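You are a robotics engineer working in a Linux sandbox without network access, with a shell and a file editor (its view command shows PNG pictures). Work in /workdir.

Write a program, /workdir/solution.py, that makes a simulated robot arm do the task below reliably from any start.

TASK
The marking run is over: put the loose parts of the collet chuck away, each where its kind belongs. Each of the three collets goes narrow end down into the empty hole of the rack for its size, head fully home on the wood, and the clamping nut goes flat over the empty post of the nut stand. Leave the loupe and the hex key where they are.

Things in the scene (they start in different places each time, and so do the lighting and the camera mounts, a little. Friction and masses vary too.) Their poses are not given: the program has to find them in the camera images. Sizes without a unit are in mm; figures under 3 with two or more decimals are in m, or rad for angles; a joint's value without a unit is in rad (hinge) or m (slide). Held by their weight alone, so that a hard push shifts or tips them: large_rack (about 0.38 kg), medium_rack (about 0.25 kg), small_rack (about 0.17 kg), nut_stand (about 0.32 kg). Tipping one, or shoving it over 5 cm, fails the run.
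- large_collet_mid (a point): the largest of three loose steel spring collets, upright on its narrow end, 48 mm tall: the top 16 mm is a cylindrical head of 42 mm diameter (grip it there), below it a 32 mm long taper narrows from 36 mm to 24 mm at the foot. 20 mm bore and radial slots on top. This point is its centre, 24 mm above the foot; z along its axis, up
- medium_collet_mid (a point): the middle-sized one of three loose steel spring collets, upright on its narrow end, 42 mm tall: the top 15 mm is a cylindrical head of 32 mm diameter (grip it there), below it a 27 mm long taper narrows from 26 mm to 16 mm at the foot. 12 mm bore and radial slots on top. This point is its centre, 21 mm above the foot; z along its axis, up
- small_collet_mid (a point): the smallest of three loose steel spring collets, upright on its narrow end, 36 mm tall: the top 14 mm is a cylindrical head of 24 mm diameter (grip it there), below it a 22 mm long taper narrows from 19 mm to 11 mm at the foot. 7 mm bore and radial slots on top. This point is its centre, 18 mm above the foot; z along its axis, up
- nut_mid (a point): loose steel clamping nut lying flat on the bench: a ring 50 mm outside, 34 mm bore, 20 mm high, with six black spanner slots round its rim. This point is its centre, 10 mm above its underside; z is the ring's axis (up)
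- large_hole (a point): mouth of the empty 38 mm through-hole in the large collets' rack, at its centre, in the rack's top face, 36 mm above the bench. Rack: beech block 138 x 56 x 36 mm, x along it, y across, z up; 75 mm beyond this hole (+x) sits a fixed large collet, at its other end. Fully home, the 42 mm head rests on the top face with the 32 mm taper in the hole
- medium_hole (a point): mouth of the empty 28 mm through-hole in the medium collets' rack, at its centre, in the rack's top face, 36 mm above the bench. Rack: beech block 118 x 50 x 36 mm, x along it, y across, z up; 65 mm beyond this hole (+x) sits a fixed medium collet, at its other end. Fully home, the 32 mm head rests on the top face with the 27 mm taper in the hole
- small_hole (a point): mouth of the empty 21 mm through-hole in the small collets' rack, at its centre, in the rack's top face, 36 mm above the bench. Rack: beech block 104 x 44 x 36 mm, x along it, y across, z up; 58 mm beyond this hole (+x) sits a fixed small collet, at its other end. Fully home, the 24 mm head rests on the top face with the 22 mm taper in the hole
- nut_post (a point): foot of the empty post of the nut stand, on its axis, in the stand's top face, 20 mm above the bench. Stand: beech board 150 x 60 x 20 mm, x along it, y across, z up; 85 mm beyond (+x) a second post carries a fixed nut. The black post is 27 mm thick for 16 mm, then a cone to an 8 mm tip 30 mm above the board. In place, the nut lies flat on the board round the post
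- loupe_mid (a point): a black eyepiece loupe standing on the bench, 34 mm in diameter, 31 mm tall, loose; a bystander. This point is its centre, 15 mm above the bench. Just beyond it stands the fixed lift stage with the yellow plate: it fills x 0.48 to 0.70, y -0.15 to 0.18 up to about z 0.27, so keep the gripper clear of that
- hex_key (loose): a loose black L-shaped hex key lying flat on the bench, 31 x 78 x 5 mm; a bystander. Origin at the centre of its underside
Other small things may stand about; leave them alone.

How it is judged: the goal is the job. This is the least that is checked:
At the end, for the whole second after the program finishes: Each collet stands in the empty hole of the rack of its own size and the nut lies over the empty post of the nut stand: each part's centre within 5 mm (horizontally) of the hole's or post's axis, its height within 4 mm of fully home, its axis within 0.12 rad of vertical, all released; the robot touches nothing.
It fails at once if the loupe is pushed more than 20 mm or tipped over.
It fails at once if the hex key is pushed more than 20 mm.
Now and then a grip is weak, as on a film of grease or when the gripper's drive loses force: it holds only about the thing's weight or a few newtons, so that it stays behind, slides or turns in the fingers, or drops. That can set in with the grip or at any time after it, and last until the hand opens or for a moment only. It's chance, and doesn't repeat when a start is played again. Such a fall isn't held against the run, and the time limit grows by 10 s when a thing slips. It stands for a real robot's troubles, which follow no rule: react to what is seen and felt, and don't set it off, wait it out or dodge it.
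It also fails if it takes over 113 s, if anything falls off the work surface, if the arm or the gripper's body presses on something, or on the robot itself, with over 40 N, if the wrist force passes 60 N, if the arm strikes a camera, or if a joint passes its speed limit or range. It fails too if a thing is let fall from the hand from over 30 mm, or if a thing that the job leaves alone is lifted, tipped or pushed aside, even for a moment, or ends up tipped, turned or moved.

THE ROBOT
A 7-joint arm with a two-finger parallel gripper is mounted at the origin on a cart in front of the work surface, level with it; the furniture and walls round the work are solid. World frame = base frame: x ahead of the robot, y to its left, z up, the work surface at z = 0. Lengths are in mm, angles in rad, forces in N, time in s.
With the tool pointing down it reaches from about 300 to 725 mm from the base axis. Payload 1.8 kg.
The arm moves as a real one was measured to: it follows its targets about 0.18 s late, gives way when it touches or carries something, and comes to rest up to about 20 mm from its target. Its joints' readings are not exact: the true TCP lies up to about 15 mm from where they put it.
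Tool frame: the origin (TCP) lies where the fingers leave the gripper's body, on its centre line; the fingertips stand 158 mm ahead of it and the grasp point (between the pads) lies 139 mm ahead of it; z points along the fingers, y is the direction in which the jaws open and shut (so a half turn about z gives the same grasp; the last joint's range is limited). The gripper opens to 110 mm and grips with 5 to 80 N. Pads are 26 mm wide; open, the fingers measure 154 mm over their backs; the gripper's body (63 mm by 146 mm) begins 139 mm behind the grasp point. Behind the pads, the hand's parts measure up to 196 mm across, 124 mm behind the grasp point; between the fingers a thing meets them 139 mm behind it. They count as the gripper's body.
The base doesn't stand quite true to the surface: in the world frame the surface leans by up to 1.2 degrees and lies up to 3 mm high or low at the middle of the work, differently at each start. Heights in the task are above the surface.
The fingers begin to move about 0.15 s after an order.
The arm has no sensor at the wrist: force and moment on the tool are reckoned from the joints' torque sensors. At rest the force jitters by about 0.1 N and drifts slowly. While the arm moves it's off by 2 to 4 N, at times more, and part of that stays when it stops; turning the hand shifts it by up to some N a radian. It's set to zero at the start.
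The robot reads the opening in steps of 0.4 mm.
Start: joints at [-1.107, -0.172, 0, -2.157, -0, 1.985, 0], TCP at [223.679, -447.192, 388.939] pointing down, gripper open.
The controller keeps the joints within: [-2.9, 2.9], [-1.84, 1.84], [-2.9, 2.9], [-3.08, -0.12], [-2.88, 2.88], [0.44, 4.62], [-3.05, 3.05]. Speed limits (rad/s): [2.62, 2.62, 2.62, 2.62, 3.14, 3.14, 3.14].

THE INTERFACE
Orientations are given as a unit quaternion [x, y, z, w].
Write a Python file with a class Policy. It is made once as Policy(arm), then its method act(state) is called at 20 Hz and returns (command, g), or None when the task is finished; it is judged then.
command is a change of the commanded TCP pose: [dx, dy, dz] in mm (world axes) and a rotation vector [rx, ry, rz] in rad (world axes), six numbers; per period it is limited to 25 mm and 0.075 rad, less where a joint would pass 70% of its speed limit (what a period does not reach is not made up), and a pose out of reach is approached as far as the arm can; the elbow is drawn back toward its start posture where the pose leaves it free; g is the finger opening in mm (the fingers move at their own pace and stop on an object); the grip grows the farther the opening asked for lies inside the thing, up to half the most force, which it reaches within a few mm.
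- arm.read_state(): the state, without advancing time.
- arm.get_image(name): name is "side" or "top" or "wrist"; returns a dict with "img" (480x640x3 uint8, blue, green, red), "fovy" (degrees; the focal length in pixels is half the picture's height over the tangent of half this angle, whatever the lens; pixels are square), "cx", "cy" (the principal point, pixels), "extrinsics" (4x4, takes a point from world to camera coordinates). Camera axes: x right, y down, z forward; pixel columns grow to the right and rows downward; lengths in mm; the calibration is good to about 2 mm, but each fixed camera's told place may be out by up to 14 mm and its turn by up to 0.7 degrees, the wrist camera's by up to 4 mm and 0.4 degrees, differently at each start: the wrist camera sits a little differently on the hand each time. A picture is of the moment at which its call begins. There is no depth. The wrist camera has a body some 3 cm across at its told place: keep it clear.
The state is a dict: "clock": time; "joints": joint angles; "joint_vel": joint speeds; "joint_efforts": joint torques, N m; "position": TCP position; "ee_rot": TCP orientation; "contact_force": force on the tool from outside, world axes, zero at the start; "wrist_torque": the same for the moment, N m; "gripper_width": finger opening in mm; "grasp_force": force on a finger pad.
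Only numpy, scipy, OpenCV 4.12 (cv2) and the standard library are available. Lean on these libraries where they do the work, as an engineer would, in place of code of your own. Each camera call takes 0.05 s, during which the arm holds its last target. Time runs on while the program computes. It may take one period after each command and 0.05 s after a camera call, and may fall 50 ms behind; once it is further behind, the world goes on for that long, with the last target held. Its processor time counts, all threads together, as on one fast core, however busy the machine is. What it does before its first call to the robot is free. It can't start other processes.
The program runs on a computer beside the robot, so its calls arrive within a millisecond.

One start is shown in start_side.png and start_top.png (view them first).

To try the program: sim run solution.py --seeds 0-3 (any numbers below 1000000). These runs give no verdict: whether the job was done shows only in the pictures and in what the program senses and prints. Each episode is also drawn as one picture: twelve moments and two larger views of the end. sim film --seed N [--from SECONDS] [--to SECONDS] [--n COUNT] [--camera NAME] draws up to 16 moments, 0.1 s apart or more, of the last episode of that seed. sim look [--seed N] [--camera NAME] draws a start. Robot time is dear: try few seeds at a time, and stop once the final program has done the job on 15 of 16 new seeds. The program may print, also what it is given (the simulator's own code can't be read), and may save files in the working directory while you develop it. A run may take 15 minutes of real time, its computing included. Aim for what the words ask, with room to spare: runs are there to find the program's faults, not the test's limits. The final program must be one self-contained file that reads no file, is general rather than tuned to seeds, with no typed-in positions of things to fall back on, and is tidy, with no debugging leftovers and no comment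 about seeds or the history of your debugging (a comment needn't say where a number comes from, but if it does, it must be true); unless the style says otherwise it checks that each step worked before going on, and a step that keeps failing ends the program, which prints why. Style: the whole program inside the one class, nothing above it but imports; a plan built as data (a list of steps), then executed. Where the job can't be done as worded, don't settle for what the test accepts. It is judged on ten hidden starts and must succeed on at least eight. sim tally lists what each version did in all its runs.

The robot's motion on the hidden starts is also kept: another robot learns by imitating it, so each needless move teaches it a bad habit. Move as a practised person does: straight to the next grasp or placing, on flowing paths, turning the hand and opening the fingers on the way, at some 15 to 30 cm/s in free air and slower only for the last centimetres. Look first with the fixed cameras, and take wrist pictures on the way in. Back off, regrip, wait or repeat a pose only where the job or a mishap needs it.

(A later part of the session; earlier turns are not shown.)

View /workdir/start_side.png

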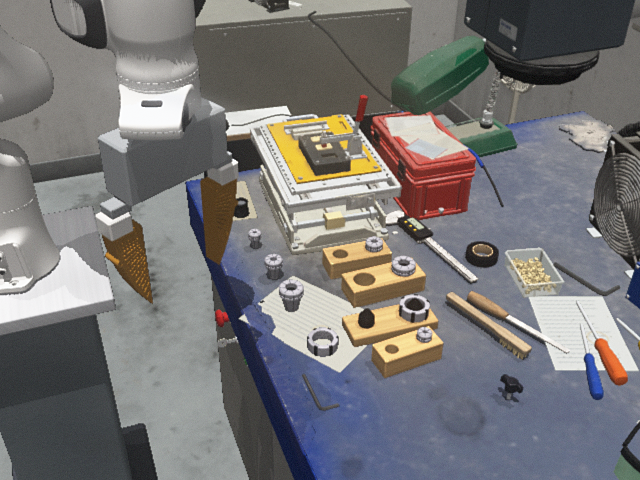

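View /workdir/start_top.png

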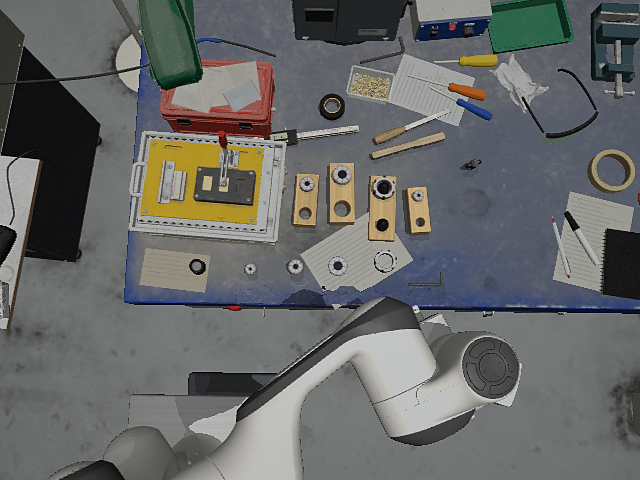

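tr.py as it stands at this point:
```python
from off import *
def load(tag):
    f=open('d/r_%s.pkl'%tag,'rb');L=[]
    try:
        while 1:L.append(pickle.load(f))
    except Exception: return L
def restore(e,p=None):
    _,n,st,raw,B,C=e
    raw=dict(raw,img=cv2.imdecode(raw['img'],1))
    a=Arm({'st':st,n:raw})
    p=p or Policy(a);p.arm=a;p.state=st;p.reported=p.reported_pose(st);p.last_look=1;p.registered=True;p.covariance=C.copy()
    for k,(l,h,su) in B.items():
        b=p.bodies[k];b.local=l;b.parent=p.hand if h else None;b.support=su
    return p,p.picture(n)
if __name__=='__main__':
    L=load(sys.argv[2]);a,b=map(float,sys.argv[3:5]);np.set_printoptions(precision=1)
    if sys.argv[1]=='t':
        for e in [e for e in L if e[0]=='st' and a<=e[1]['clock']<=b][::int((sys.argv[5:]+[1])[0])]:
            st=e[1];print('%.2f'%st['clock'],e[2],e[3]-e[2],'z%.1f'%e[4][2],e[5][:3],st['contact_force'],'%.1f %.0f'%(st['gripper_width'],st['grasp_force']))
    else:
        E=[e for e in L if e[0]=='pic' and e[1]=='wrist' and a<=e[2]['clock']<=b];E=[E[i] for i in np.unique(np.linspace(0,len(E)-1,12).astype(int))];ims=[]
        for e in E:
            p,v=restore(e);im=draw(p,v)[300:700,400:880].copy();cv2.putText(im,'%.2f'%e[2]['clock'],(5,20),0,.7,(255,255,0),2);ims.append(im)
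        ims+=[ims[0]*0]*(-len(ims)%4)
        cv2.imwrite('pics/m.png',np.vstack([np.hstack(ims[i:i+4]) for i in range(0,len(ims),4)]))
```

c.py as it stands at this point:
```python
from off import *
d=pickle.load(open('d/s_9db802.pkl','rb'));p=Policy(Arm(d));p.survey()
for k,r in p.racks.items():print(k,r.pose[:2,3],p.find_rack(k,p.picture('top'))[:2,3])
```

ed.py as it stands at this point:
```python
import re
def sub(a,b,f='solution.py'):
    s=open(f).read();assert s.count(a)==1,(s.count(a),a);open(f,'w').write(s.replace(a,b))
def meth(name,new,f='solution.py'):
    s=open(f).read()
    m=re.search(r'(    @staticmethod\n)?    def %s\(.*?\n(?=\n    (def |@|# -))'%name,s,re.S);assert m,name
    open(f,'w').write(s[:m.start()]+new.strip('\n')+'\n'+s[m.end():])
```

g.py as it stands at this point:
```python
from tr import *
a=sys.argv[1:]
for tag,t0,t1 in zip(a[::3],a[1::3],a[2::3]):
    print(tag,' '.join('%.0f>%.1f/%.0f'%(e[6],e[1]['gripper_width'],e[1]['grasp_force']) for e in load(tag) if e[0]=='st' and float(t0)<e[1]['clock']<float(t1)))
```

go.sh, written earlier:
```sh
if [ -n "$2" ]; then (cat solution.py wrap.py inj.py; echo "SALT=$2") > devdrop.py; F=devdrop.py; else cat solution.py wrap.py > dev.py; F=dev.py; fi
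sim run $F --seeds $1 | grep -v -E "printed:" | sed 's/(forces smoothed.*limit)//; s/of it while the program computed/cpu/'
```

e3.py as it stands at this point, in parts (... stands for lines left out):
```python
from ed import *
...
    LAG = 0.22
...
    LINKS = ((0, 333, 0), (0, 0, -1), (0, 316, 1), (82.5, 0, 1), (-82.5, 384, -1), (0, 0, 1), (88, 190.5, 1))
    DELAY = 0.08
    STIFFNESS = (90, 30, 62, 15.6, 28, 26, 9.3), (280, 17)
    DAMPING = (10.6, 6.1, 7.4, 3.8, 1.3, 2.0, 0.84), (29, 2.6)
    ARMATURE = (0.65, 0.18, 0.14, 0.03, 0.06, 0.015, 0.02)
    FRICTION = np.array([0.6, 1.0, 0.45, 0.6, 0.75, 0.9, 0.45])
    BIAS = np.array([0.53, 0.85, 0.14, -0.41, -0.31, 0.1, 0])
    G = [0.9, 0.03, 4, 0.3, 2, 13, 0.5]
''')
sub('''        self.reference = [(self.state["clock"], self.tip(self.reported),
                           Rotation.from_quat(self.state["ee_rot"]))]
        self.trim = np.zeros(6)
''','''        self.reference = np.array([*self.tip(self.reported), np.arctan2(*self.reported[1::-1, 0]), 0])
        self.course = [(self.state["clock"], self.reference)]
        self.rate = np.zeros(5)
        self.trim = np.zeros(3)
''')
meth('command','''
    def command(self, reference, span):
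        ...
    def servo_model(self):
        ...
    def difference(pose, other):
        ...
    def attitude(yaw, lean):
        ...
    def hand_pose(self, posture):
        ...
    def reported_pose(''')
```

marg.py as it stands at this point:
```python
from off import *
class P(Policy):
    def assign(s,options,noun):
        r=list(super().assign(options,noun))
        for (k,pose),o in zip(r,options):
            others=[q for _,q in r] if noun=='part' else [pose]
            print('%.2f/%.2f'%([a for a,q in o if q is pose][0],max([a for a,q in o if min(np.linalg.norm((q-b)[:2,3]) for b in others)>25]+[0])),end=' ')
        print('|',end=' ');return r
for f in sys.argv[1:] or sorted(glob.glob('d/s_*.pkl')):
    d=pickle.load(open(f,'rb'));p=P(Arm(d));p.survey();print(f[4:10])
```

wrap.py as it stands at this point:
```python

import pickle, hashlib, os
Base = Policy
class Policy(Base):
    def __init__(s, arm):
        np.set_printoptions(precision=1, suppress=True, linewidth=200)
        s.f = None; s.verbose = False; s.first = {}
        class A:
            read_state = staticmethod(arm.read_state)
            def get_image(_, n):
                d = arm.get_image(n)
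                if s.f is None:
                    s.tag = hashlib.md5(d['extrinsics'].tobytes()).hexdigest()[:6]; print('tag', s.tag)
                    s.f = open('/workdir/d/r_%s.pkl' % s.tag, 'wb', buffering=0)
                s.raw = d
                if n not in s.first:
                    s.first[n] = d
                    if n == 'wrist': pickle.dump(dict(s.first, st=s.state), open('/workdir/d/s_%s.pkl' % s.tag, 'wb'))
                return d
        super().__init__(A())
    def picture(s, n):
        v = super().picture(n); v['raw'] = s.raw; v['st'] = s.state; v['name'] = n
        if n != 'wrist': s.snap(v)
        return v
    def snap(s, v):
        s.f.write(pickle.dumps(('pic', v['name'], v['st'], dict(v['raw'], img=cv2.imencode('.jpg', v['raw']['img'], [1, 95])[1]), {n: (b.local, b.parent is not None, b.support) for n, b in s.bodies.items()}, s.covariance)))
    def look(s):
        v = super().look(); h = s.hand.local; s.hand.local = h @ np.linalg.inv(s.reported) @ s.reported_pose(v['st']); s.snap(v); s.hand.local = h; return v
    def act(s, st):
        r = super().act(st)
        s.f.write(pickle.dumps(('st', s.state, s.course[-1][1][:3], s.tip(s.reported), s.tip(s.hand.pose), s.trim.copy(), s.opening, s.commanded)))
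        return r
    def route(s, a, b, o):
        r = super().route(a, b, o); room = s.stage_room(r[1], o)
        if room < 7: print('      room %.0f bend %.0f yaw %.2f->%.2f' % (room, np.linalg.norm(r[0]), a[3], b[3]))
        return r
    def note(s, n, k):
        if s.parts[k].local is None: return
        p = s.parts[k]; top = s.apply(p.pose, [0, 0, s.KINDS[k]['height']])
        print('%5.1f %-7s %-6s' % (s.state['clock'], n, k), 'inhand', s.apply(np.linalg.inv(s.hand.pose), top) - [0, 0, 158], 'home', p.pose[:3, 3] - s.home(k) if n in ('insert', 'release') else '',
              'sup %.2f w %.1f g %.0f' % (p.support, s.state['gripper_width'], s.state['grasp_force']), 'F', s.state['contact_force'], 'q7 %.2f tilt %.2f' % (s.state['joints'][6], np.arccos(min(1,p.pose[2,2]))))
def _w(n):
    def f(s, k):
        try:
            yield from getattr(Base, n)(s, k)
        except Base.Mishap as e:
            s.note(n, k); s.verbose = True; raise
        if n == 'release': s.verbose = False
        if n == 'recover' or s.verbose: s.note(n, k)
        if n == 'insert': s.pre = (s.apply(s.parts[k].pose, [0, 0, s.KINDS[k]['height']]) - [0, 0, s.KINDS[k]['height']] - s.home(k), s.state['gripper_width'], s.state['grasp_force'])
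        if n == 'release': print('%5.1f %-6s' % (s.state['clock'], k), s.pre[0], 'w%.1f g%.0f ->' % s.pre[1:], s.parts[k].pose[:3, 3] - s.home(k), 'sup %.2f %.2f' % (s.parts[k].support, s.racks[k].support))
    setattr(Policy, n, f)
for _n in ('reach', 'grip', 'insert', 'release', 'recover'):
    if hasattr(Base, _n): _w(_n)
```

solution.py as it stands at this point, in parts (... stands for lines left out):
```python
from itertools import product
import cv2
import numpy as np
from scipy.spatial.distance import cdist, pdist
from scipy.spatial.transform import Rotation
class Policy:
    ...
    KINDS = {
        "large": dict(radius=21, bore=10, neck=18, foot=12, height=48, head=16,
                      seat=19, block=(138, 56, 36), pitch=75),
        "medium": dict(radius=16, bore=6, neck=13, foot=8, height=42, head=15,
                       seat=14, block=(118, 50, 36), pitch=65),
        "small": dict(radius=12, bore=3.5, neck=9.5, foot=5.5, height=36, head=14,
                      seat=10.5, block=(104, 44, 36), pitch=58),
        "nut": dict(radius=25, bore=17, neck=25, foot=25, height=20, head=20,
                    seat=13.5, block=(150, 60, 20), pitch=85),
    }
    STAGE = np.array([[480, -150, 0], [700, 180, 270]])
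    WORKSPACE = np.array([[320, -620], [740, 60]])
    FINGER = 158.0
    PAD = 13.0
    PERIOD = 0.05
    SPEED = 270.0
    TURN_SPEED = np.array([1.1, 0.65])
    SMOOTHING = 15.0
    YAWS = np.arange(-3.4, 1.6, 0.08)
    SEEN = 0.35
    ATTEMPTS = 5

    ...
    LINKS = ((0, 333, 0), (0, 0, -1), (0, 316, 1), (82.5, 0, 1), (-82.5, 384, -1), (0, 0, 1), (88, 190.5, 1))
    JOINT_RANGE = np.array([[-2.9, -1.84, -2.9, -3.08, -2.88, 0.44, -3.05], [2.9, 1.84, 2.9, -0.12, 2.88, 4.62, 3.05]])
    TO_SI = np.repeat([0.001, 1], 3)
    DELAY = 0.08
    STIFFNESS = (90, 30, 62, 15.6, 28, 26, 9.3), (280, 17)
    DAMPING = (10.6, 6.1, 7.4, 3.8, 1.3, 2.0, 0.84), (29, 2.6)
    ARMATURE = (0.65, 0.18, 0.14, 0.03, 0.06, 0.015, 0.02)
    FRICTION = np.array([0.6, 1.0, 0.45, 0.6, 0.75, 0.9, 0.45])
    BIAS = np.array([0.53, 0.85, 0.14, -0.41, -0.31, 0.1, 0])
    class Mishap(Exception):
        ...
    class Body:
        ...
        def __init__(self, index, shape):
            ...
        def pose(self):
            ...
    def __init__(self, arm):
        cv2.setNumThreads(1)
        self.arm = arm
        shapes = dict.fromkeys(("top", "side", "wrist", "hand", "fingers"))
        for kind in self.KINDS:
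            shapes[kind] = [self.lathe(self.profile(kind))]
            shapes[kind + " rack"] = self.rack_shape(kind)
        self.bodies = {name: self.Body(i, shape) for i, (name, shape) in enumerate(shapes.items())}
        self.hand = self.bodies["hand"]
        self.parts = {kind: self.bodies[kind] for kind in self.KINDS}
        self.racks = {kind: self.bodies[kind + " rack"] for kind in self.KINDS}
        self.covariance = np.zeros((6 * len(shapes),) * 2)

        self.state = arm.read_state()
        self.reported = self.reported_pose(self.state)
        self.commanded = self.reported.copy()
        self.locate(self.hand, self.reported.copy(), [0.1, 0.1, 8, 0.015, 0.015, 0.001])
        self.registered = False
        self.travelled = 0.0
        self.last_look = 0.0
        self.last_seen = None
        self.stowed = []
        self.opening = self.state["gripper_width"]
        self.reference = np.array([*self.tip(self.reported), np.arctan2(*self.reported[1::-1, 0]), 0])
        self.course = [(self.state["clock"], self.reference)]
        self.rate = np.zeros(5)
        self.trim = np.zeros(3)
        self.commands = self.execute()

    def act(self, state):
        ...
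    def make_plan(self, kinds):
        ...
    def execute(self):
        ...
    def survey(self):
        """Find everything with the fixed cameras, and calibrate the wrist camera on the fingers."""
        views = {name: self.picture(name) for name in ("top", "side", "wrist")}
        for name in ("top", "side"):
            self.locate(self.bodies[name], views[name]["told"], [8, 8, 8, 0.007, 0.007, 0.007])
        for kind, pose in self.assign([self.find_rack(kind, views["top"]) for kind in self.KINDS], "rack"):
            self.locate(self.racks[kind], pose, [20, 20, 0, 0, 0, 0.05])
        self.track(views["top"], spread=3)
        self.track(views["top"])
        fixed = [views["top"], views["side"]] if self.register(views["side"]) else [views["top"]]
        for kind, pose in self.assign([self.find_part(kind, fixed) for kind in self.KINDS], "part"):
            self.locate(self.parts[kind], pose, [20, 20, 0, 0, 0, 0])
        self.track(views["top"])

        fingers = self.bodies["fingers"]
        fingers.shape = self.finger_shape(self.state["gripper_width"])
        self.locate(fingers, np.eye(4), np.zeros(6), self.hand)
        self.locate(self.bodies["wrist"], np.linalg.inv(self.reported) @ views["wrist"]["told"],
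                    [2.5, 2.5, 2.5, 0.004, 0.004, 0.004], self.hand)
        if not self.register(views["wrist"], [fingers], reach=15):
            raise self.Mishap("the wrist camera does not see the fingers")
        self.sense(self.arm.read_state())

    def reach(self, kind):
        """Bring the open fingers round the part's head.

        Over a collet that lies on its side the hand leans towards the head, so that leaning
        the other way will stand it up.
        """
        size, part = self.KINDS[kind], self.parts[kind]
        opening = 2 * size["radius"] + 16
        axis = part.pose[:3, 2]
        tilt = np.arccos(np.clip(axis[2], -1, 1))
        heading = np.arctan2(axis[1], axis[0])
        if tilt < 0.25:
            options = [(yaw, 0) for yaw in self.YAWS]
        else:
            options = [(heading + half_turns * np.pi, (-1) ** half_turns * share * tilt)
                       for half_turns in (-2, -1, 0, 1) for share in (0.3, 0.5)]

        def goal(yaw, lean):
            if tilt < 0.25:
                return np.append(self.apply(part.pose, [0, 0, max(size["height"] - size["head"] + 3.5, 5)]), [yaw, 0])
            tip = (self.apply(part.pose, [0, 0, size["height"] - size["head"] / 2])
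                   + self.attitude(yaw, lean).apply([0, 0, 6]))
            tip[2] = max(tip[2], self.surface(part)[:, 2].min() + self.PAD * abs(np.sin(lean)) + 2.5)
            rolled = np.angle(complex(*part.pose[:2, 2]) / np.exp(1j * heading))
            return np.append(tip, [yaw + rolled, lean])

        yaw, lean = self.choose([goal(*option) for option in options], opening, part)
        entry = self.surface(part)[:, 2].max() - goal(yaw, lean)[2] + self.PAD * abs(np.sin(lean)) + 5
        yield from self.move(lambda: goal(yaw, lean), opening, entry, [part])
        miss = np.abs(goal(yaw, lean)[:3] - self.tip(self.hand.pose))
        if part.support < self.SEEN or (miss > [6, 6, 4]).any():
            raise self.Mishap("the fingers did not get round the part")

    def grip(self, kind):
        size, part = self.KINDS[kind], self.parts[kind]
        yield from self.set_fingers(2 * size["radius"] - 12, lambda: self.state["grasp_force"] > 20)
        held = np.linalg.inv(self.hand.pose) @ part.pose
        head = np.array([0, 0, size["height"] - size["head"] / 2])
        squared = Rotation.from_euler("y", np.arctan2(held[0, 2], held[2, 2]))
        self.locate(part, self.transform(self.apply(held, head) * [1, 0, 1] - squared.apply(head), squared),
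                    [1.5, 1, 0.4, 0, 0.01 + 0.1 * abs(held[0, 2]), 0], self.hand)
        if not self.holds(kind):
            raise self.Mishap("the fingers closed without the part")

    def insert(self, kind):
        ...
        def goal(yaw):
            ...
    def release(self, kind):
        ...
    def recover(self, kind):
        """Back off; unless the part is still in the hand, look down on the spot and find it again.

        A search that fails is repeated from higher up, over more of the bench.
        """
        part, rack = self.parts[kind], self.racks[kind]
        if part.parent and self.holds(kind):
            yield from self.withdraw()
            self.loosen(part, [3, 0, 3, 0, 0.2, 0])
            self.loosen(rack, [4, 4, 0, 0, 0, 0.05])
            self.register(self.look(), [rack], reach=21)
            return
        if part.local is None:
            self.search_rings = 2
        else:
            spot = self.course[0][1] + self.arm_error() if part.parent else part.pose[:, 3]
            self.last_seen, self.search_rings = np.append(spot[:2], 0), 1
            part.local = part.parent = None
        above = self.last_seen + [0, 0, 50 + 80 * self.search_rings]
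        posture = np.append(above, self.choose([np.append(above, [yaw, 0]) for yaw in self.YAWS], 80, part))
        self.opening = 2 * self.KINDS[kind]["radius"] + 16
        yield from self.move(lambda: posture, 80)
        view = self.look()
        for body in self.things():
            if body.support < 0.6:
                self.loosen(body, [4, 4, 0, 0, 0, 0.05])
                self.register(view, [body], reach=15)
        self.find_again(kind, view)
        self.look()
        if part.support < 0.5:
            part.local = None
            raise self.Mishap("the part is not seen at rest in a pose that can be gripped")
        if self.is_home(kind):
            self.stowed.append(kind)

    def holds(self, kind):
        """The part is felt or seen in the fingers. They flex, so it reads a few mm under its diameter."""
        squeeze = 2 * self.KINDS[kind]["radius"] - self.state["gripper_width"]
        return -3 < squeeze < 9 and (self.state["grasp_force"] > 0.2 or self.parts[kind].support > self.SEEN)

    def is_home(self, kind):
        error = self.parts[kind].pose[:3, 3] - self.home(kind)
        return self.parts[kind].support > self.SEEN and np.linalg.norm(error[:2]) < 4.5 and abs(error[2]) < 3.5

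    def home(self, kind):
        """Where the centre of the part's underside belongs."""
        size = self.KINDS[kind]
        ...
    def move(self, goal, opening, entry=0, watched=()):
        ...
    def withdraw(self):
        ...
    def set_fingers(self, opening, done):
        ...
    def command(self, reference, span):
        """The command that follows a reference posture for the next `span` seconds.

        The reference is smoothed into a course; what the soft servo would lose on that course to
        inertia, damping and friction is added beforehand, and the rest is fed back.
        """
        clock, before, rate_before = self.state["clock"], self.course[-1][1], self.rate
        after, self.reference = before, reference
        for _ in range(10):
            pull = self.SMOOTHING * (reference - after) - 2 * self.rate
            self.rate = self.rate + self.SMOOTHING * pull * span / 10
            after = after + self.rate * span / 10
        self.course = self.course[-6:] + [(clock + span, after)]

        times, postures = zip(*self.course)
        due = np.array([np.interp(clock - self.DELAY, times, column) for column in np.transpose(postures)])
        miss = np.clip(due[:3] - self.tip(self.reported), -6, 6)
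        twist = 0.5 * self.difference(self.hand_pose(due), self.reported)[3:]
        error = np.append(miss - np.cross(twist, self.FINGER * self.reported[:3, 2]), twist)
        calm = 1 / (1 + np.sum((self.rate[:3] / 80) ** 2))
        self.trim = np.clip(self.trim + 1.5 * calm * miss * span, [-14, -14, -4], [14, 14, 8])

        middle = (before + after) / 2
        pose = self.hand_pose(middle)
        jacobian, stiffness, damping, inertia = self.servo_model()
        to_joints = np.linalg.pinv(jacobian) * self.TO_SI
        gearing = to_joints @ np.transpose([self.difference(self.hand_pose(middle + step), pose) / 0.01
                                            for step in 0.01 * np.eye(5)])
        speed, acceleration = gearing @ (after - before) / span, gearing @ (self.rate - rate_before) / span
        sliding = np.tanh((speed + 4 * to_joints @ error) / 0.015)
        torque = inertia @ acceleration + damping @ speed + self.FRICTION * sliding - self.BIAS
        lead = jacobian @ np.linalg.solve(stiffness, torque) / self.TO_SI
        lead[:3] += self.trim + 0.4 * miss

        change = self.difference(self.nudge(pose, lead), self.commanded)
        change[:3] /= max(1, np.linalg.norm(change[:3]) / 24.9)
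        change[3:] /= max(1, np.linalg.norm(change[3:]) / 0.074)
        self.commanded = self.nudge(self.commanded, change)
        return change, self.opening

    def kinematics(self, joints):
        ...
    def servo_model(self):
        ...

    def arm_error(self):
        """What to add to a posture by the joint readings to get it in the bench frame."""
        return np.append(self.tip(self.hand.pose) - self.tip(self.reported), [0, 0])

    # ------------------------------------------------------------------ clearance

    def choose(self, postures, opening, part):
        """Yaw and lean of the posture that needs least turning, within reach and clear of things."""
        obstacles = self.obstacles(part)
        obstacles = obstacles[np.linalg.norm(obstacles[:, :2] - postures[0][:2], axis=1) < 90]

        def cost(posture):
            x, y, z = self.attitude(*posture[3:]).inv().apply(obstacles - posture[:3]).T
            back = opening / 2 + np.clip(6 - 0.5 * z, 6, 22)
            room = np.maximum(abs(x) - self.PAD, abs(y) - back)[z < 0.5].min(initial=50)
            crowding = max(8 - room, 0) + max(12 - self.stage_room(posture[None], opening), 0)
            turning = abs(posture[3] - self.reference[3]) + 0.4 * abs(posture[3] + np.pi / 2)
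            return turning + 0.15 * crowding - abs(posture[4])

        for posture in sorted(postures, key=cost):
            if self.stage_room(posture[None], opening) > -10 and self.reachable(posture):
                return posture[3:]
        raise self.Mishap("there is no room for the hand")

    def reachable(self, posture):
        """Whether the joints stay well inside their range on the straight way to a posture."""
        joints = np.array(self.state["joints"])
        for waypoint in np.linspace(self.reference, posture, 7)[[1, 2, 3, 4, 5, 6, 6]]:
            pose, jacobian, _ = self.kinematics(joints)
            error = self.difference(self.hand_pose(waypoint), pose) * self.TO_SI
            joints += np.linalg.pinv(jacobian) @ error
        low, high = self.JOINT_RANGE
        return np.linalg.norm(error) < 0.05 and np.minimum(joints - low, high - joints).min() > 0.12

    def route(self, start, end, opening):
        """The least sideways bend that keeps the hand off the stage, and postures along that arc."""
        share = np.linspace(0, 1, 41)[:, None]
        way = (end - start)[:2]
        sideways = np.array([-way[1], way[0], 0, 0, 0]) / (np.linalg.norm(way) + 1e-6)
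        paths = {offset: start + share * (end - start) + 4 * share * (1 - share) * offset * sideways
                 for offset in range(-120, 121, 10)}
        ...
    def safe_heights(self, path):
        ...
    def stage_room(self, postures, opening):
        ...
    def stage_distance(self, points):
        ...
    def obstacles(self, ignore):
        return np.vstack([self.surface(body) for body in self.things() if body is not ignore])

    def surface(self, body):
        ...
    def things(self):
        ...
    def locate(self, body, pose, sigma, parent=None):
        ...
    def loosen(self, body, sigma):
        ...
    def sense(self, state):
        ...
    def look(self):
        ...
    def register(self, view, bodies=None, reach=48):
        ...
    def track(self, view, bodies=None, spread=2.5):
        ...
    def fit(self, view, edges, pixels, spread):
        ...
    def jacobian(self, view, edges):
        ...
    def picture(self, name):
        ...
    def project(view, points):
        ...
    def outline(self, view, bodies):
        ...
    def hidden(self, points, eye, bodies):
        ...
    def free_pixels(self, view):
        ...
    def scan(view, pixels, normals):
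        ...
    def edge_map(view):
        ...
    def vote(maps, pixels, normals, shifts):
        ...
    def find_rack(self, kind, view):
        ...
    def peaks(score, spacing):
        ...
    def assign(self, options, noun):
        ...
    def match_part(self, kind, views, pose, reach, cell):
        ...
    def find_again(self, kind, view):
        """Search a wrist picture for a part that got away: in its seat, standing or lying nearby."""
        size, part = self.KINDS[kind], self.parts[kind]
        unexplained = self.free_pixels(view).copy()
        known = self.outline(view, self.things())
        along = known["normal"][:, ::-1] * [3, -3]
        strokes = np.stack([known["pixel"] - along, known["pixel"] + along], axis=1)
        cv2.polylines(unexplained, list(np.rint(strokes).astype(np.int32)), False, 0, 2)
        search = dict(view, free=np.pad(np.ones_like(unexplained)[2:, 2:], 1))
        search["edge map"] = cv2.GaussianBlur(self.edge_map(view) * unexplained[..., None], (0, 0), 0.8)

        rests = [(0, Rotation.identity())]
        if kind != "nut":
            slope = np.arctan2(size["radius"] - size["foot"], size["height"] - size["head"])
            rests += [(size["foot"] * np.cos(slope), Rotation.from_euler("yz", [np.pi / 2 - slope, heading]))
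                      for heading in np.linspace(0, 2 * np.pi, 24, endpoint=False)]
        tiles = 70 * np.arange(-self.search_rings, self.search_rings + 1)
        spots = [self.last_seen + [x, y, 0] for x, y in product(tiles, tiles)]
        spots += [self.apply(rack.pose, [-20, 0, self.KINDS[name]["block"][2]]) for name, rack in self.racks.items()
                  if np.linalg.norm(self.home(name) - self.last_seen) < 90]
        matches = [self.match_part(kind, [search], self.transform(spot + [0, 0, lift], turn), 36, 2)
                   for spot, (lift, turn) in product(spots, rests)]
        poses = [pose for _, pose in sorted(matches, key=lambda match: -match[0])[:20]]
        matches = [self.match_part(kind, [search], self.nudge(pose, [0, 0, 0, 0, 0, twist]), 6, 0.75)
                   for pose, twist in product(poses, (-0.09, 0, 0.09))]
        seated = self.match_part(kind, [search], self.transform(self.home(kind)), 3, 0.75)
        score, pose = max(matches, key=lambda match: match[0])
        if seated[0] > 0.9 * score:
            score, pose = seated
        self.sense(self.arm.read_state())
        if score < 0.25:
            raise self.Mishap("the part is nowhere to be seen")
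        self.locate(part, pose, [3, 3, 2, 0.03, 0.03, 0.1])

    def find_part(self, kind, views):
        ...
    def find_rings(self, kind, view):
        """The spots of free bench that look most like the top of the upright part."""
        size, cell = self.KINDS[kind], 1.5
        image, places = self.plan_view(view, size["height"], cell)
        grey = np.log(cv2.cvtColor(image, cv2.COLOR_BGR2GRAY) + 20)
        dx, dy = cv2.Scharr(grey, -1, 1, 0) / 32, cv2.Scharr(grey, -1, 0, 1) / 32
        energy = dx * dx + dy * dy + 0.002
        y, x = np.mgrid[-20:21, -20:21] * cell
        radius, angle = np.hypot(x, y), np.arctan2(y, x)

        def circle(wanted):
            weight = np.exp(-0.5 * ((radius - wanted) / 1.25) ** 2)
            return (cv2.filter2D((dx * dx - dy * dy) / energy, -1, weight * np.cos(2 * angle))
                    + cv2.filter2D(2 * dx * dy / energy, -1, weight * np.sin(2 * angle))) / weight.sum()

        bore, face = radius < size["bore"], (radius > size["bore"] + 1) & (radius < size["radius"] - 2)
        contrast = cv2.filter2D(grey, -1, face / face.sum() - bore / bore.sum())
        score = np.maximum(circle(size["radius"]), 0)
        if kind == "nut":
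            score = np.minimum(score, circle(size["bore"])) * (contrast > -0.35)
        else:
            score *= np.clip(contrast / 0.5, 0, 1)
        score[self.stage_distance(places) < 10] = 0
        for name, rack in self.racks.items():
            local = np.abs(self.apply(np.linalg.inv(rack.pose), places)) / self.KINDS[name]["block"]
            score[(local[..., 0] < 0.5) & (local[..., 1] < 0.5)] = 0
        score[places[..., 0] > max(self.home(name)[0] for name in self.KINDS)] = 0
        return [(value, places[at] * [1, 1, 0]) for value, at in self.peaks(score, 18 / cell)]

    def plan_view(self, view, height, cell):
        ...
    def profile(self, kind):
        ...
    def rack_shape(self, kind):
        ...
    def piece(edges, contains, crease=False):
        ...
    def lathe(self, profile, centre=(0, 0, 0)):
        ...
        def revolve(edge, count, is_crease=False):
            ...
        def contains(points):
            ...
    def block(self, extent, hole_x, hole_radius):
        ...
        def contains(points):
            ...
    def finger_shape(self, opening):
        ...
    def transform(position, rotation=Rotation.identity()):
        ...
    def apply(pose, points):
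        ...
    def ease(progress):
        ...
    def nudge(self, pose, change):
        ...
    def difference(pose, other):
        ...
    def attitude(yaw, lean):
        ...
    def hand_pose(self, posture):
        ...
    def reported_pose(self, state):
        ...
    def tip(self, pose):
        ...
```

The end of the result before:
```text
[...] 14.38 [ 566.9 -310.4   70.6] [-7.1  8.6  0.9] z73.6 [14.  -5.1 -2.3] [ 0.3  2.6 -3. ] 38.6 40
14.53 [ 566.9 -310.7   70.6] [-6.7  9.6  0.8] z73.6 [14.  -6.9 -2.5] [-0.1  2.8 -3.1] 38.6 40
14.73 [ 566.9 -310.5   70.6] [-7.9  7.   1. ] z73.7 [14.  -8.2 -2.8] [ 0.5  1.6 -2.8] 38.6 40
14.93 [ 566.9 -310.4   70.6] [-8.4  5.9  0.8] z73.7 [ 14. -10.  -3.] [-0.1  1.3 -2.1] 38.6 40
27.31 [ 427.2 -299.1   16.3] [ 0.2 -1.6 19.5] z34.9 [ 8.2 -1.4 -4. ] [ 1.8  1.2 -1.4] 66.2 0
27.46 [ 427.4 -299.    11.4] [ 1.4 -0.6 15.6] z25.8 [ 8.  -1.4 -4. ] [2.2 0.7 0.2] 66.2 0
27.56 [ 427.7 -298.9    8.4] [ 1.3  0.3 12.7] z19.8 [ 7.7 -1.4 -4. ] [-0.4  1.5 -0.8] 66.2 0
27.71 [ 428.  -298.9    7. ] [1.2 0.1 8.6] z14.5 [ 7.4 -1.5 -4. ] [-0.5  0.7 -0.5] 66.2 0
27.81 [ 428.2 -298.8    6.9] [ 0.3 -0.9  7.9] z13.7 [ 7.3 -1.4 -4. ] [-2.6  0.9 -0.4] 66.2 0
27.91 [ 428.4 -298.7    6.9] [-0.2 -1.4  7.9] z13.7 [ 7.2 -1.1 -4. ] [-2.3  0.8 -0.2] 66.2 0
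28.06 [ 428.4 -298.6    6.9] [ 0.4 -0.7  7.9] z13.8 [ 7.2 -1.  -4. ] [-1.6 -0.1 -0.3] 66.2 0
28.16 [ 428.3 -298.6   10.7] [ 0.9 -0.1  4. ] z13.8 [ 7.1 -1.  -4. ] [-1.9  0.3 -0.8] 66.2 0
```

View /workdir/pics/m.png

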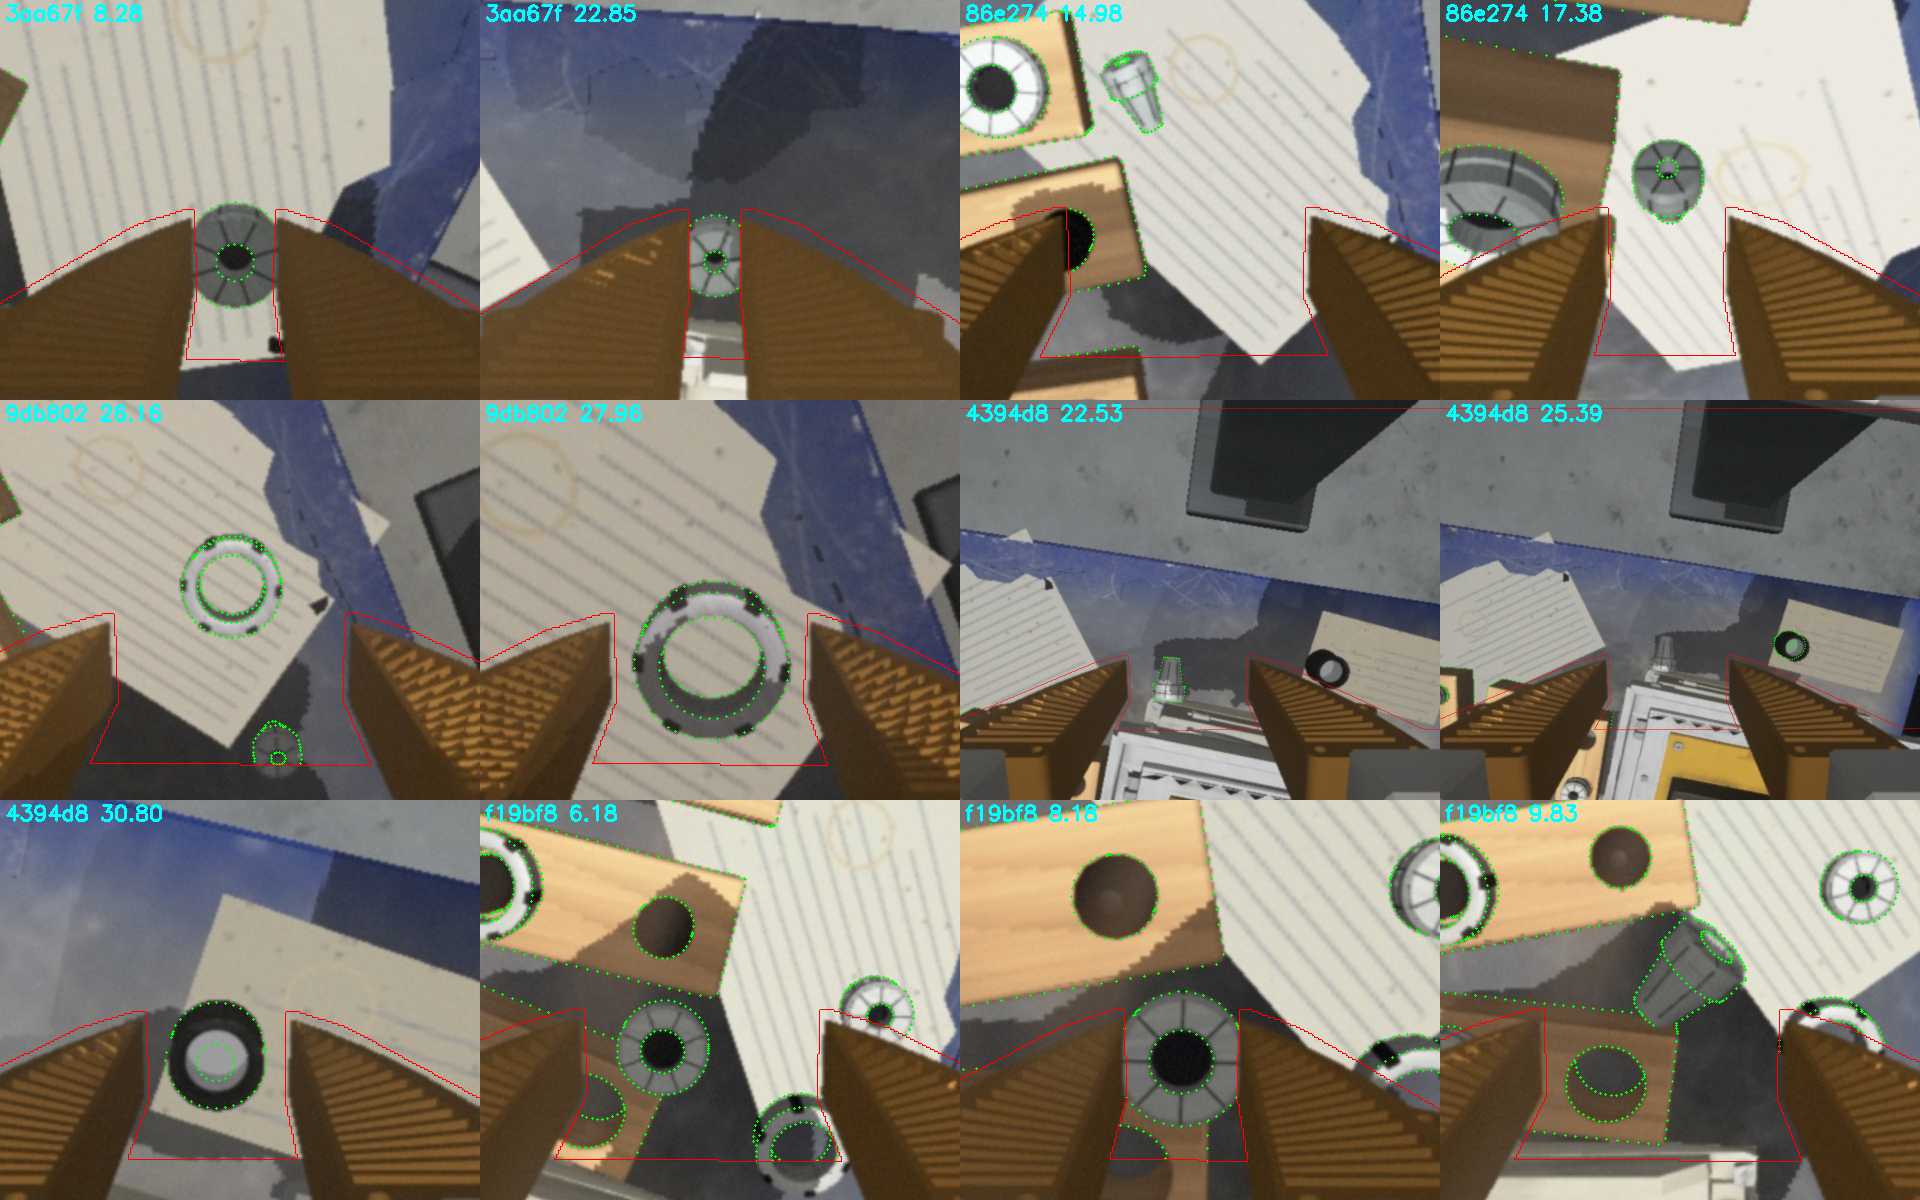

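```bash
cd /workdir; export OPENBLAS_NUM_THREADS=1; cat > c.py <<'E'
from tr import *
L=load('9db802');p,v=restore([e for e in L if e[0]=='pic'][-1])
for e in [e for e in L if e[0]=='st' and 9<e[1]['clock']<28][::14]:
    st=e[1];J=p.kinematics(st['joints'])[1];print('%.1f'%st['clock'],st['joints'],'%.3f'%np.linalg.svd(J)[1][-1],p.difference(e[7],p.reported_pose(st)))
p,v=restore([e for e in load('f19bf8') if e[0]=='pic'][-1]);R_=p.reported[:3,:3];eu=R.from_matrix(R_).as_euler('xyz');print(eu,p.state['joints'])
p.reference=np.r_[p.tip(p.reported),eu[2],eu[1]];lean=eu[1]-np.sign(eu[1])*1.3
for y in p.YAWS[::4]:
    q=np.r_[p.home('large')+[0,0,45],y,lean];print(q,'%.0f'%p.stage_room(q[None],54),p.reachable(q))
E
python3 c.py
```

```text
9.0 [-0.37  0.26 -0.05 -2.26 -0.65  2.58  1.67] 0.204 [-5.76  6.27 53.74 -0.01 -0.01 -0.01]
9.9 [-0.39  0.16 -0.04 -2.17 -0.34  2.4   1.35] 0.208 [ 12.65 -13.82   7.7    0.07   0.    -0.03]
10.7 [-0.59  0.38 -0.   -1.78  0.15  2.05  0.9 ] 0.170 [ 17.73 -20.09  -5.09   0.16  -0.01  -0.02]
11.5 [-0.83  0.85  0.1  -1.13  0.41  1.52  0.78] 0.093 [ 12.79 -15.18 -16.2    0.15  -0.    -0.05]
12.4 [-0.96  1.3   0.35 -0.52  0.36  1.22  0.89] 0.009 [ 5.3  -2.41  2.49  0.05  0.03 -0.02]
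13.2 [-0.96  1.32  0.41 -0.51  0.31  1.2   0.91] 0.007 [ 10.34 -10.92  -3.76   0.04   0.03  -0.02]
14.1 [-0.99  1.35  0.51 -0.5   0.22  1.2   0.93] 0.005 [ 17.79 -16.43  -3.32   0.04   0.04  -0.01]
14.9 [-1.01  1.36  0.57 -0.5   0.17  1.2   0.94] 0.004 [ 23.81 -23.07  -9.08   0.04   0.03  -0.02]
15.7 [-1.02  1.36  0.59 -0.5   0.15  1.2   0.94] 0.004 [ 24.2  -25.28  -6.17   0.04   0.04  -0.02]
16.6 [-1.04  1.37  0.65 -0.5   0.11  1.21  0.95] 0.005 [ 26.22 -24.17  -4.18   0.03   0.04  -0.01]
17.4 [-1.03  1.37  0.62 -0.5   0.13  1.21  0.95] 0.005 [ 26.12 -20.11  -4.6    0.03   0.04   0.01]
18.2 [-1.03  1.34  0.63 -0.49  0.13  1.19  0.97] 0.004 [ 19.18 -22.42  15.54   0.06   0.05  -0.01]
19.0 [-1.17  1.    0.57 -0.99  0.24  1.43  0.98] 0.073 [ -5.68  12.71 -79.96   0.11   0.06  -0.24]
19.8 [-1.31  0.83  0.55 -1.47  0.48  1.82  0.94] 0.135 [ 12.69  -1.2  -18.21   0.07   0.04  -0.02]
20.7 [-1.25  0.85  0.48 -1.48  0.51  1.83  0.91] 0.137 [ 16.77 -12.44 -25.82   0.04   0.03  -0.03]
21.5 [-1.23  0.88  0.45 -1.46  0.53  1.84  0.88] 0.136 [13.56 -8.55 -6.24  0.07  0.03 -0.02]
22.3 [-1.22  0.82  0.44 -1.48  0.56  1.82  0.88] 0.139 [-2.82  3.9  -1.23 -0.01  0.09 -0.03]
23.2 [-1.14  0.48  0.36 -1.82  0.48  2.03  0.9 ] 0.173 [-14.42  20.58   3.03  -0.11   0.12  -0.07]
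24.0 [-0.92  0.18  0.27 -2.26  0.12  2.43  1.22] 0.203 [  0.59   7.01 -14.66  -0.06   0.04  -0.08]
24.9 [-0.8   0.19  0.19 -2.34 -0.09  2.54  1.43] 0.212 [ 13.42  -6.81 -17.27   0.03  -0.01  -0.09]
25.7 [-0.77  0.16  0.16 -2.34 -0.07  2.52  1.43] 0.215 [ 2.54 -2.46 57.29  0.02 -0.   -0.06]
26.7 [-0.74  0.03  0.13 -2.31 -0.03  2.36  1.39] 0.216 [ 12.85  -3.95 -39.87   0.01  -0.    -0.07]
27.5 [-0.7   0.17  0.1  -2.34 -0.05  2.52  1.4 ] 0.219 [ 11.69  -7.17 -21.73   0.02  -0.01  -0.09]
[ 3.13  0.66 -2.37] [-0.9   0.37  0.14 -2.17  0.89  2.32  0.9 ]
[ 556.41 -205.86   49.     -3.4    -0.64] 1 False
[ 556.41 -205.86   49.     -3.08   -0.64] -24 True
[ 556.41 -205.86   49.     -2.76   -0.64] -53 True
[ 556.41 -205.86   49.     -2.44   -0.64] -80 True
[ 556.41 -205.86   49.     -2.12   -0.64] -80 True
[ 556.41 -205.86   49.     -1.8    -0.64] -80 True
[ 556.41 -205.86   49.     -1.48   -0.64] -80 True
[ 556.41 -205.86   49.     -1.16   -0.64] -80 False
[ 556.41 -205.86   49.     -0.84   -0.64] -57 False
[ 556.41 -205.86   49.     -0.52   -0.64] -37 False
[ 556.41 -205.86   49.     -0.2    -0.64] -28 False
[ 556.41 -205.86   49.      0.12   -0.64] -8 False
[ 556.41 -205.86   49.      0.44   -0.64] 12 False
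[ 556.41 -205.86   49.      0.76   -0.64] 21 False
[ 556.41 -205.86   49.      1.08   -0.64] 34 False
[ 556.41 -205.86   49.      1.4    -0.64] 49 False
```

```bash
cd /workdir; export OPENBLAS_NUM_THREADS=1; cat > e8.py <<'E'
from ed import *
meth('reachable','''
    def reachable(self, posture):
        """Whether the arm keeps clear of joint limits and singularities on the way to a posture."""
        joints, (low, high) = np.array(self.state["joints"]), self.JOINT_RANGE
        count = 4 + int(np.linalg.norm((posture - self.reference)[3:]) / 0.2)
        for waypoint in np.linspace(self.reference, posture, count):
            pose, jacobian, _ = self.kinematics(joints)
            joints += np.linalg.pinv(jacobian) @ (self.difference(self.hand_pose(waypoint), pose) * self.TO_SI)
            if np.minimum(joints - low, high - joints).min() < 0.12 or np.linalg.norm(jacobian, -2) < 0.09:
                return False
        return True
''')
meth('holds','''
    def holds(self, kind):
        """The part keeps the fingers apart, and is felt or seen between them."""
        short = 2 * self.KINDS[kind]["radius"] - self.state["gripper_width"]
        seen = short < self.SQUEEZE - 1 and self.parts[kind].support > self.SEEN
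        return short > -3 and (self.state["grasp_force"] > 2 or seen)
''')
sub('2 * size["radius"] - 12, lambda: self.state["grasp_force"] > 20','2 * size["radius"] - self.SQUEEZE, lambda: self.state["grasp_force"] > 8')
sub("    PAD = 13.0\n","    PAD = 13.0\n    SQUEEZE = 5.0\n")
sub('''        opening = 2 * size["radius"] + 16
        axis = part.pose[:3, 2]
''','''        axis = part.pose[:3, 2]
''')
sub('''        if tilt < 0.25:
            options = [(yaw, 0) for yaw in self.YAWS]
        else:
            options = [(heading + half_turns * np.pi, (-1) ** half_turns * share * tilt)
                       for half_turns in (-2, -1, 0, 1) for share in (0.3, 0.5)]
''','''        upright = tilt < 0.25
        opening = 2 * size["radius"] + (16 if upright else 10)
        if upright:
            options = {(yaw, 0): 0 for yaw in self.YAWS}
        else:
            options = {(heading + skew + flips * np.pi, (-1) ** flips * share * tilt): 3 * abs(skew) + 3 * abs(share - 0.5)
                       for flips, skew, share in product((-2, -1, 0, 1), (-0.3, 0, 0.3), (0.3, 0.5, 0.65))}
''')
sub("            if tilt < 0.25:\n","            if upright:\n")
sub("for option in options], opening, part)","for option in options], opening, part, list(options.values()))")
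sub("(miss > [6, 6, 4]).any()","(miss > [6, 6, 4 if upright else 7]).any()")
sub("def choose(self, postures, opening, part):","def choose(self, postures, opening, part, handicaps=0):")
sub("turning + 0.15 * crowding - abs(posture[4])","turning + 0.15 * crowding + 0.3 * max(-room, 0)")
sub("for posture in sorted(postures, key=cost):","for posture in np.array(postures)[np.argsort(np.add(list(map(cost, postures)), handicaps))]:")
sub("        self.trim = np.zeros(3)\n","        self.trim = np.zeros(6)\n")
sub('''        self.trim = np.clip(self.trim + 1.5 * calm * miss * span, [-14, -14, -4], [14, 14, 8])
''','''        self.trim += 1.5 * calm * span * np.append(miss, twist - np.clip(twist, -0.015, 0.015))
        self.trim = np.clip(self.trim, *np.outer([-1, 1], np.repeat([18, 0.15], 3)))
''')
sub('''/ self.TO_SI
        lead[:3] += self.trim + 0.4 * miss''','''/ self.TO_SI + self.trim
        lead[:3] += 0.4 * miss''')
sub('''        self.track(views["top"])

        fingers''','''        self.track(views["top"])
        self.loupe = self.find_loupe(views["top"])

        fingers''')
sub('''        score[self.stage_distance(places) < 10] = 0
        for name, rack in self.racks.items():
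            local = np.abs(self.apply(np.linalg.inv(rack.pose), places)) / self.KINDS[name]["block"]
            score[(local[..., 0] < 0.5) & (local[..., 1] < 0.5)] = 0
        score[places[..., 0] > max(self.home(name)[0] for name in self.KINDS)] = 0
        return [(value, places[at] * [1, 1, 0]) for value, at in self.peaks(score, 18 / cell)]
''','''        return [(value, places[at] * [1, 1, 0]) for value, at in self.peaks(score * self.open_bench(places), 18 / cell)]

    def find_loupe(self, view):
        """Points round the loupe's top: the ring that is darkest against its inside and outside."""
        image, places = self.plan_view(view, 31, 2)
        grey = np.log(cv2.cvtColor(image, cv2.COLOR_BGR2GRAY) + 20)
        radius = 2 * np.hypot(*np.mgrid[-14:15, -14:15])
        lens, ring, around = (cv2.filter2D(grey, -1, zone / zone.sum())
                              for zone in (radius < 8, abs(radius - 14) < 2, abs(radius - 25) < 3))
        _, at = next(self.peaks((np.minimum(lens, around) - ring) * self.open_bench(places), 0))
        angles = np.linspace(0, 2 * np.pi, 16, endpoint=False)
        return places[at] + 17 * np.column_stack([np.cos(angles), np.sin(angles), 0 * angles])

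    def open_bench(self, places):
        """Which places lie on the robot's side of the racks, and not on a rack or the stage."""
        is_open = (self.stage_distance(places) > 10) & (places[..., 0] < max(self.home(kind)[0] for kind in self.KINDS))
        for kind, rack in self.racks.items():
            local = np.abs(self.apply(np.linalg.inv(rack.pose), places[is_open])) / self.KINDS[kind]["block"]
            is_open[is_open] = (local[:, 0] > 0.5) | (local[:, 1] > 0.5)
        return is_open
''')
sub("[740, 60]","[740, 100]")
sub("np.vstack([self.surface(body) for body in self.things() if body is not ignore])","np.vstack([self.loupe] + [self.surface(body) for body in self.things() if body is not ignore])")
sub('''        search = dict(view,''','''        loupe = self.project(view, np.vstack([self.loupe, self.loupe * [1, 1, 0]]))
        for thickness in (cv2.FILLED, 20):
            cv2.drawContours(unexplained, [cv2.convexHull(loupe.astype(np.int32))], 0, 0, thickness)
        search = dict(view,''')
sub("        if part.support < 0.5:","        if part.support < 0.55:")
sub("        self.last_seen = None\n","        self.loupe = None\n        self.last_seen = None\n        self.search_rings = 1\n")
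sub("p.survey();print(f[4:10])","p.survey();print(f[4:10],p.loupe.mean(0)[:2])",'marg.py')
sub("s.state['gripper_width'], s.state['grasp_force'])\n        if n == 'release'","s.state['gripper_width'] - 2 * s.KINDS[k]['radius'], s.state['grasp_force'])\n        if n == 'release'",'wrap.py')
E
python3 e8.py; python3 marg.py | cut -c42-; time bash go.sh 13-15 | grep -v drawn;python3 g.py 3aa67f 7.6 9 3aa67f 2.9 4 9db802 3 4.5
```

```text
 0.56/0.20 0.69/0.00 0.44/0.00 0.56/0.25 | 
seed 13: stopped at 0.15 s: the program stopped with an error, or used up its computing time (0.15 s)
  peaks : {'wrist_N': 0.09, 'joint_speed': 0.0}
    Traceback (most recent call last):
      File "/workdir/dev.py", line 1017, in act
        r = super().act(st)
      File "/workdir/dev.py", line 104, in act
        return next(self.commands, None)
      File "/workdir/dev.py", line 116, in execute
        self.survey()
        ~~~~~~~~~~~^^
      File "/workdir/dev.py", line 150, in survey
        self.loupe = self.find_loupe(views["top"])
                     ~~~~~~~~~~~~~~~^^^^^^^^^^^^^^
      File "/workdir/dev.py", line 832, in find_loupe
        image, places = self.plan_view(view, 31, 2)
                        ~~~~~~~~~~~~~~^^^^^^^^^^^^^
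      File "/workdir/dev.py", line 853, in plan_view
        pixels = self.project(view, places).astype(np.float32)
                 ~~~~~~~~~~~~^^^^^^^^^^^^^^
      File "/workdir/dev.py", line 621, in project
        return cv2.perspectiveTransform(points.reshape(1, -1, 3), matrix).reshape(*points.shape[:-1], 2)
               ~~~~~~~~~~~~~~~~~~~~~~~~^^^^^^^^^^^^^^^^^^^^^^^^^^^^^^^^^^
    cv2.error: OpenCV(4.12.0) /io/opencv/modules/core/src/matmul.dispatch.cpp:551: error: (-215:Assertion failed) depth == CV_32F || depth == CV_64F in function 'perspectiveTransform'
    
    tag 3aa67f
seed 14: stopped at 0.15 s: the program stopped with an error, or used up its computing time (0.15 s)
  peaks : {'wrist_N': 0.08, 'joint_speed': 0.0}
    Traceback (most recent call last):
      File "/workdir/dev.py", line 1017, in act
        r = super().act(st)
      File "/workdir/dev.py", line 104, in act
        return next(self.commands, None)
      File "/workdir/dev.py", line 116, in execute
        self.survey()
        ~~~~~~~~~~~^^
      File "/workdir/dev.py", line 150, in survey
        self.loupe = self.find_loupe(views["top"])
                     ~~~~~~~~~~~~~~~^^^^^^^^^^^^^^
      File "/workdir/dev.py", line 832, in find_loupe
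        image, places = self.plan_view(view, 31, 2)
                        ~~~~~~~~~~~~~~^^^^^^^^^^^^^
      File "/workdir/dev.py", line 853, in plan_view
        pixels = self.project(view, places).astype(np.float32)
                 ~~~~~~~~~~~~^^^^^^^^^^^^^^
      File "/workdir/dev.py", line 621, in project
        return cv2.perspectiveTransform(points.reshape(1, -1, 3), matrix).reshape(*points.shape[:-1], 2)
               ~~~~~~~~~~~~~~~~~~~~~~~~^^^^^^^^^^^^^^^^^^^^^^^^^^^^^^^^^^
    cv2.error: OpenCV(4.12.0) /io/opencv/modules/core/src/matmul.dispatch.cpp:551: error: (-215:Assertion failed) depth == CV_32F || depth == CV_64F in function 'perspectiveTransform'
    
    tag 9db802
seed 15: stopped at 0.15 s: the program stopped with an error, or used up its computing time (0.15 s)
  peaks : {'wrist_N': 0.04, 'joint_speed': 0.0}
    Traceback (most recent call last):
      File "/workdir/dev.py", line 1017, in act
        r = super().act(st)
      File "/workdir/dev.py", line 104, in act
        return next(self.commands, None)
      File "/workdir/dev.py", line 116, in execute
        self.survey()
        ~~~~~~~~~~~^^
      File "/workdir/dev.py", line 150, in survey
        self.loupe = self.find_loupe(views["top"])
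                     ~~~~~~~~~~~~~~~^^^^^^^^^^^^^^
      File "/workdir/dev.py", line 832, in find_loupe
        image, places = self.plan_view(view, 31, 2)
                        ~~~~~~~~~~~~~~^^^^^^^^^^^^^
      File "/workdir/dev.py", line 853, in plan_view
        pixels = self.project(view, places).astype(np.float32)
                 ~~~~~~~~~~~~^^^^^^^^^^^^^^
      File "/workdir/dev.py", line 621, in project
        return cv2.perspectiveTransform(points.reshape(1, -1, 3), matrix).reshape(*points.shape[:-1], 2)
               ~~~~~~~~~~~~~~~~~~~~~~~~^^^^^^^^^^^^^^^^^^^^^^^^^^^^^^^^^^
    cv2.error: OpenCV(4.12.0) /io/opencv/modules/core/src/matmul.dispatch.cpp:551: error: (-215:Assertion failed) depth == CV_32F || depth == CV_64F in function 'perspectiveTransform'
    
    tag 4394d8
3 run
3aa67f 
3aa67f 
9db802 
Traceback (most recent call last):
  File "/workdir/marg.py", line 10, in <module>
    d=pickle.load(open(f,'rb'));p=P(Arm(d));p.survey();print(f[4:10],p.loupe.mean(0)[:2])
                                            ~~~~~~~~^^
  File "/workdir/solution.py", line 150, in survey
    self.loupe = self.find_loupe(views["top"])
                 ~~~~~~~~~~~~~~~^^^^^^^^^^^^^^
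  File "/workdir/solution.py", line 832, in find_loupe
    image, places = self.plan_view(view, 31, 2)
                    ~~~~~~~~~~~~~~^^^^^^^^^^^^^
  File "/workdir/solution.py", line 853, in plan_view
    pixels = self.project(view, places).astype(np.float32)
             ~~~~~~~~~~~~^^^^^^^^^^^^^^
  File "/workdir/solution.py", line 621, in project
    return cv2.perspectiveTransform(points.reshape(1, -1, 3), matrix).reshape(*points.shape[:-1], 2)
           ~~~~~~~~~~~~~~~~~~~~~~~~^^^^^^^^^^^^^^^^^^^^^^^^^^^^^^^^^^
cv2.error: OpenCV(4.12.0) /io/opencv/modules/core/src/matmul.dispatch.cpp:551: error: (-215:Assertion failed) depth == CV_32F || depth == CV_64F in function 'perspectiveTransform'


real	0m3.200s
user	0m0.070s
sys	0m0.017s
```

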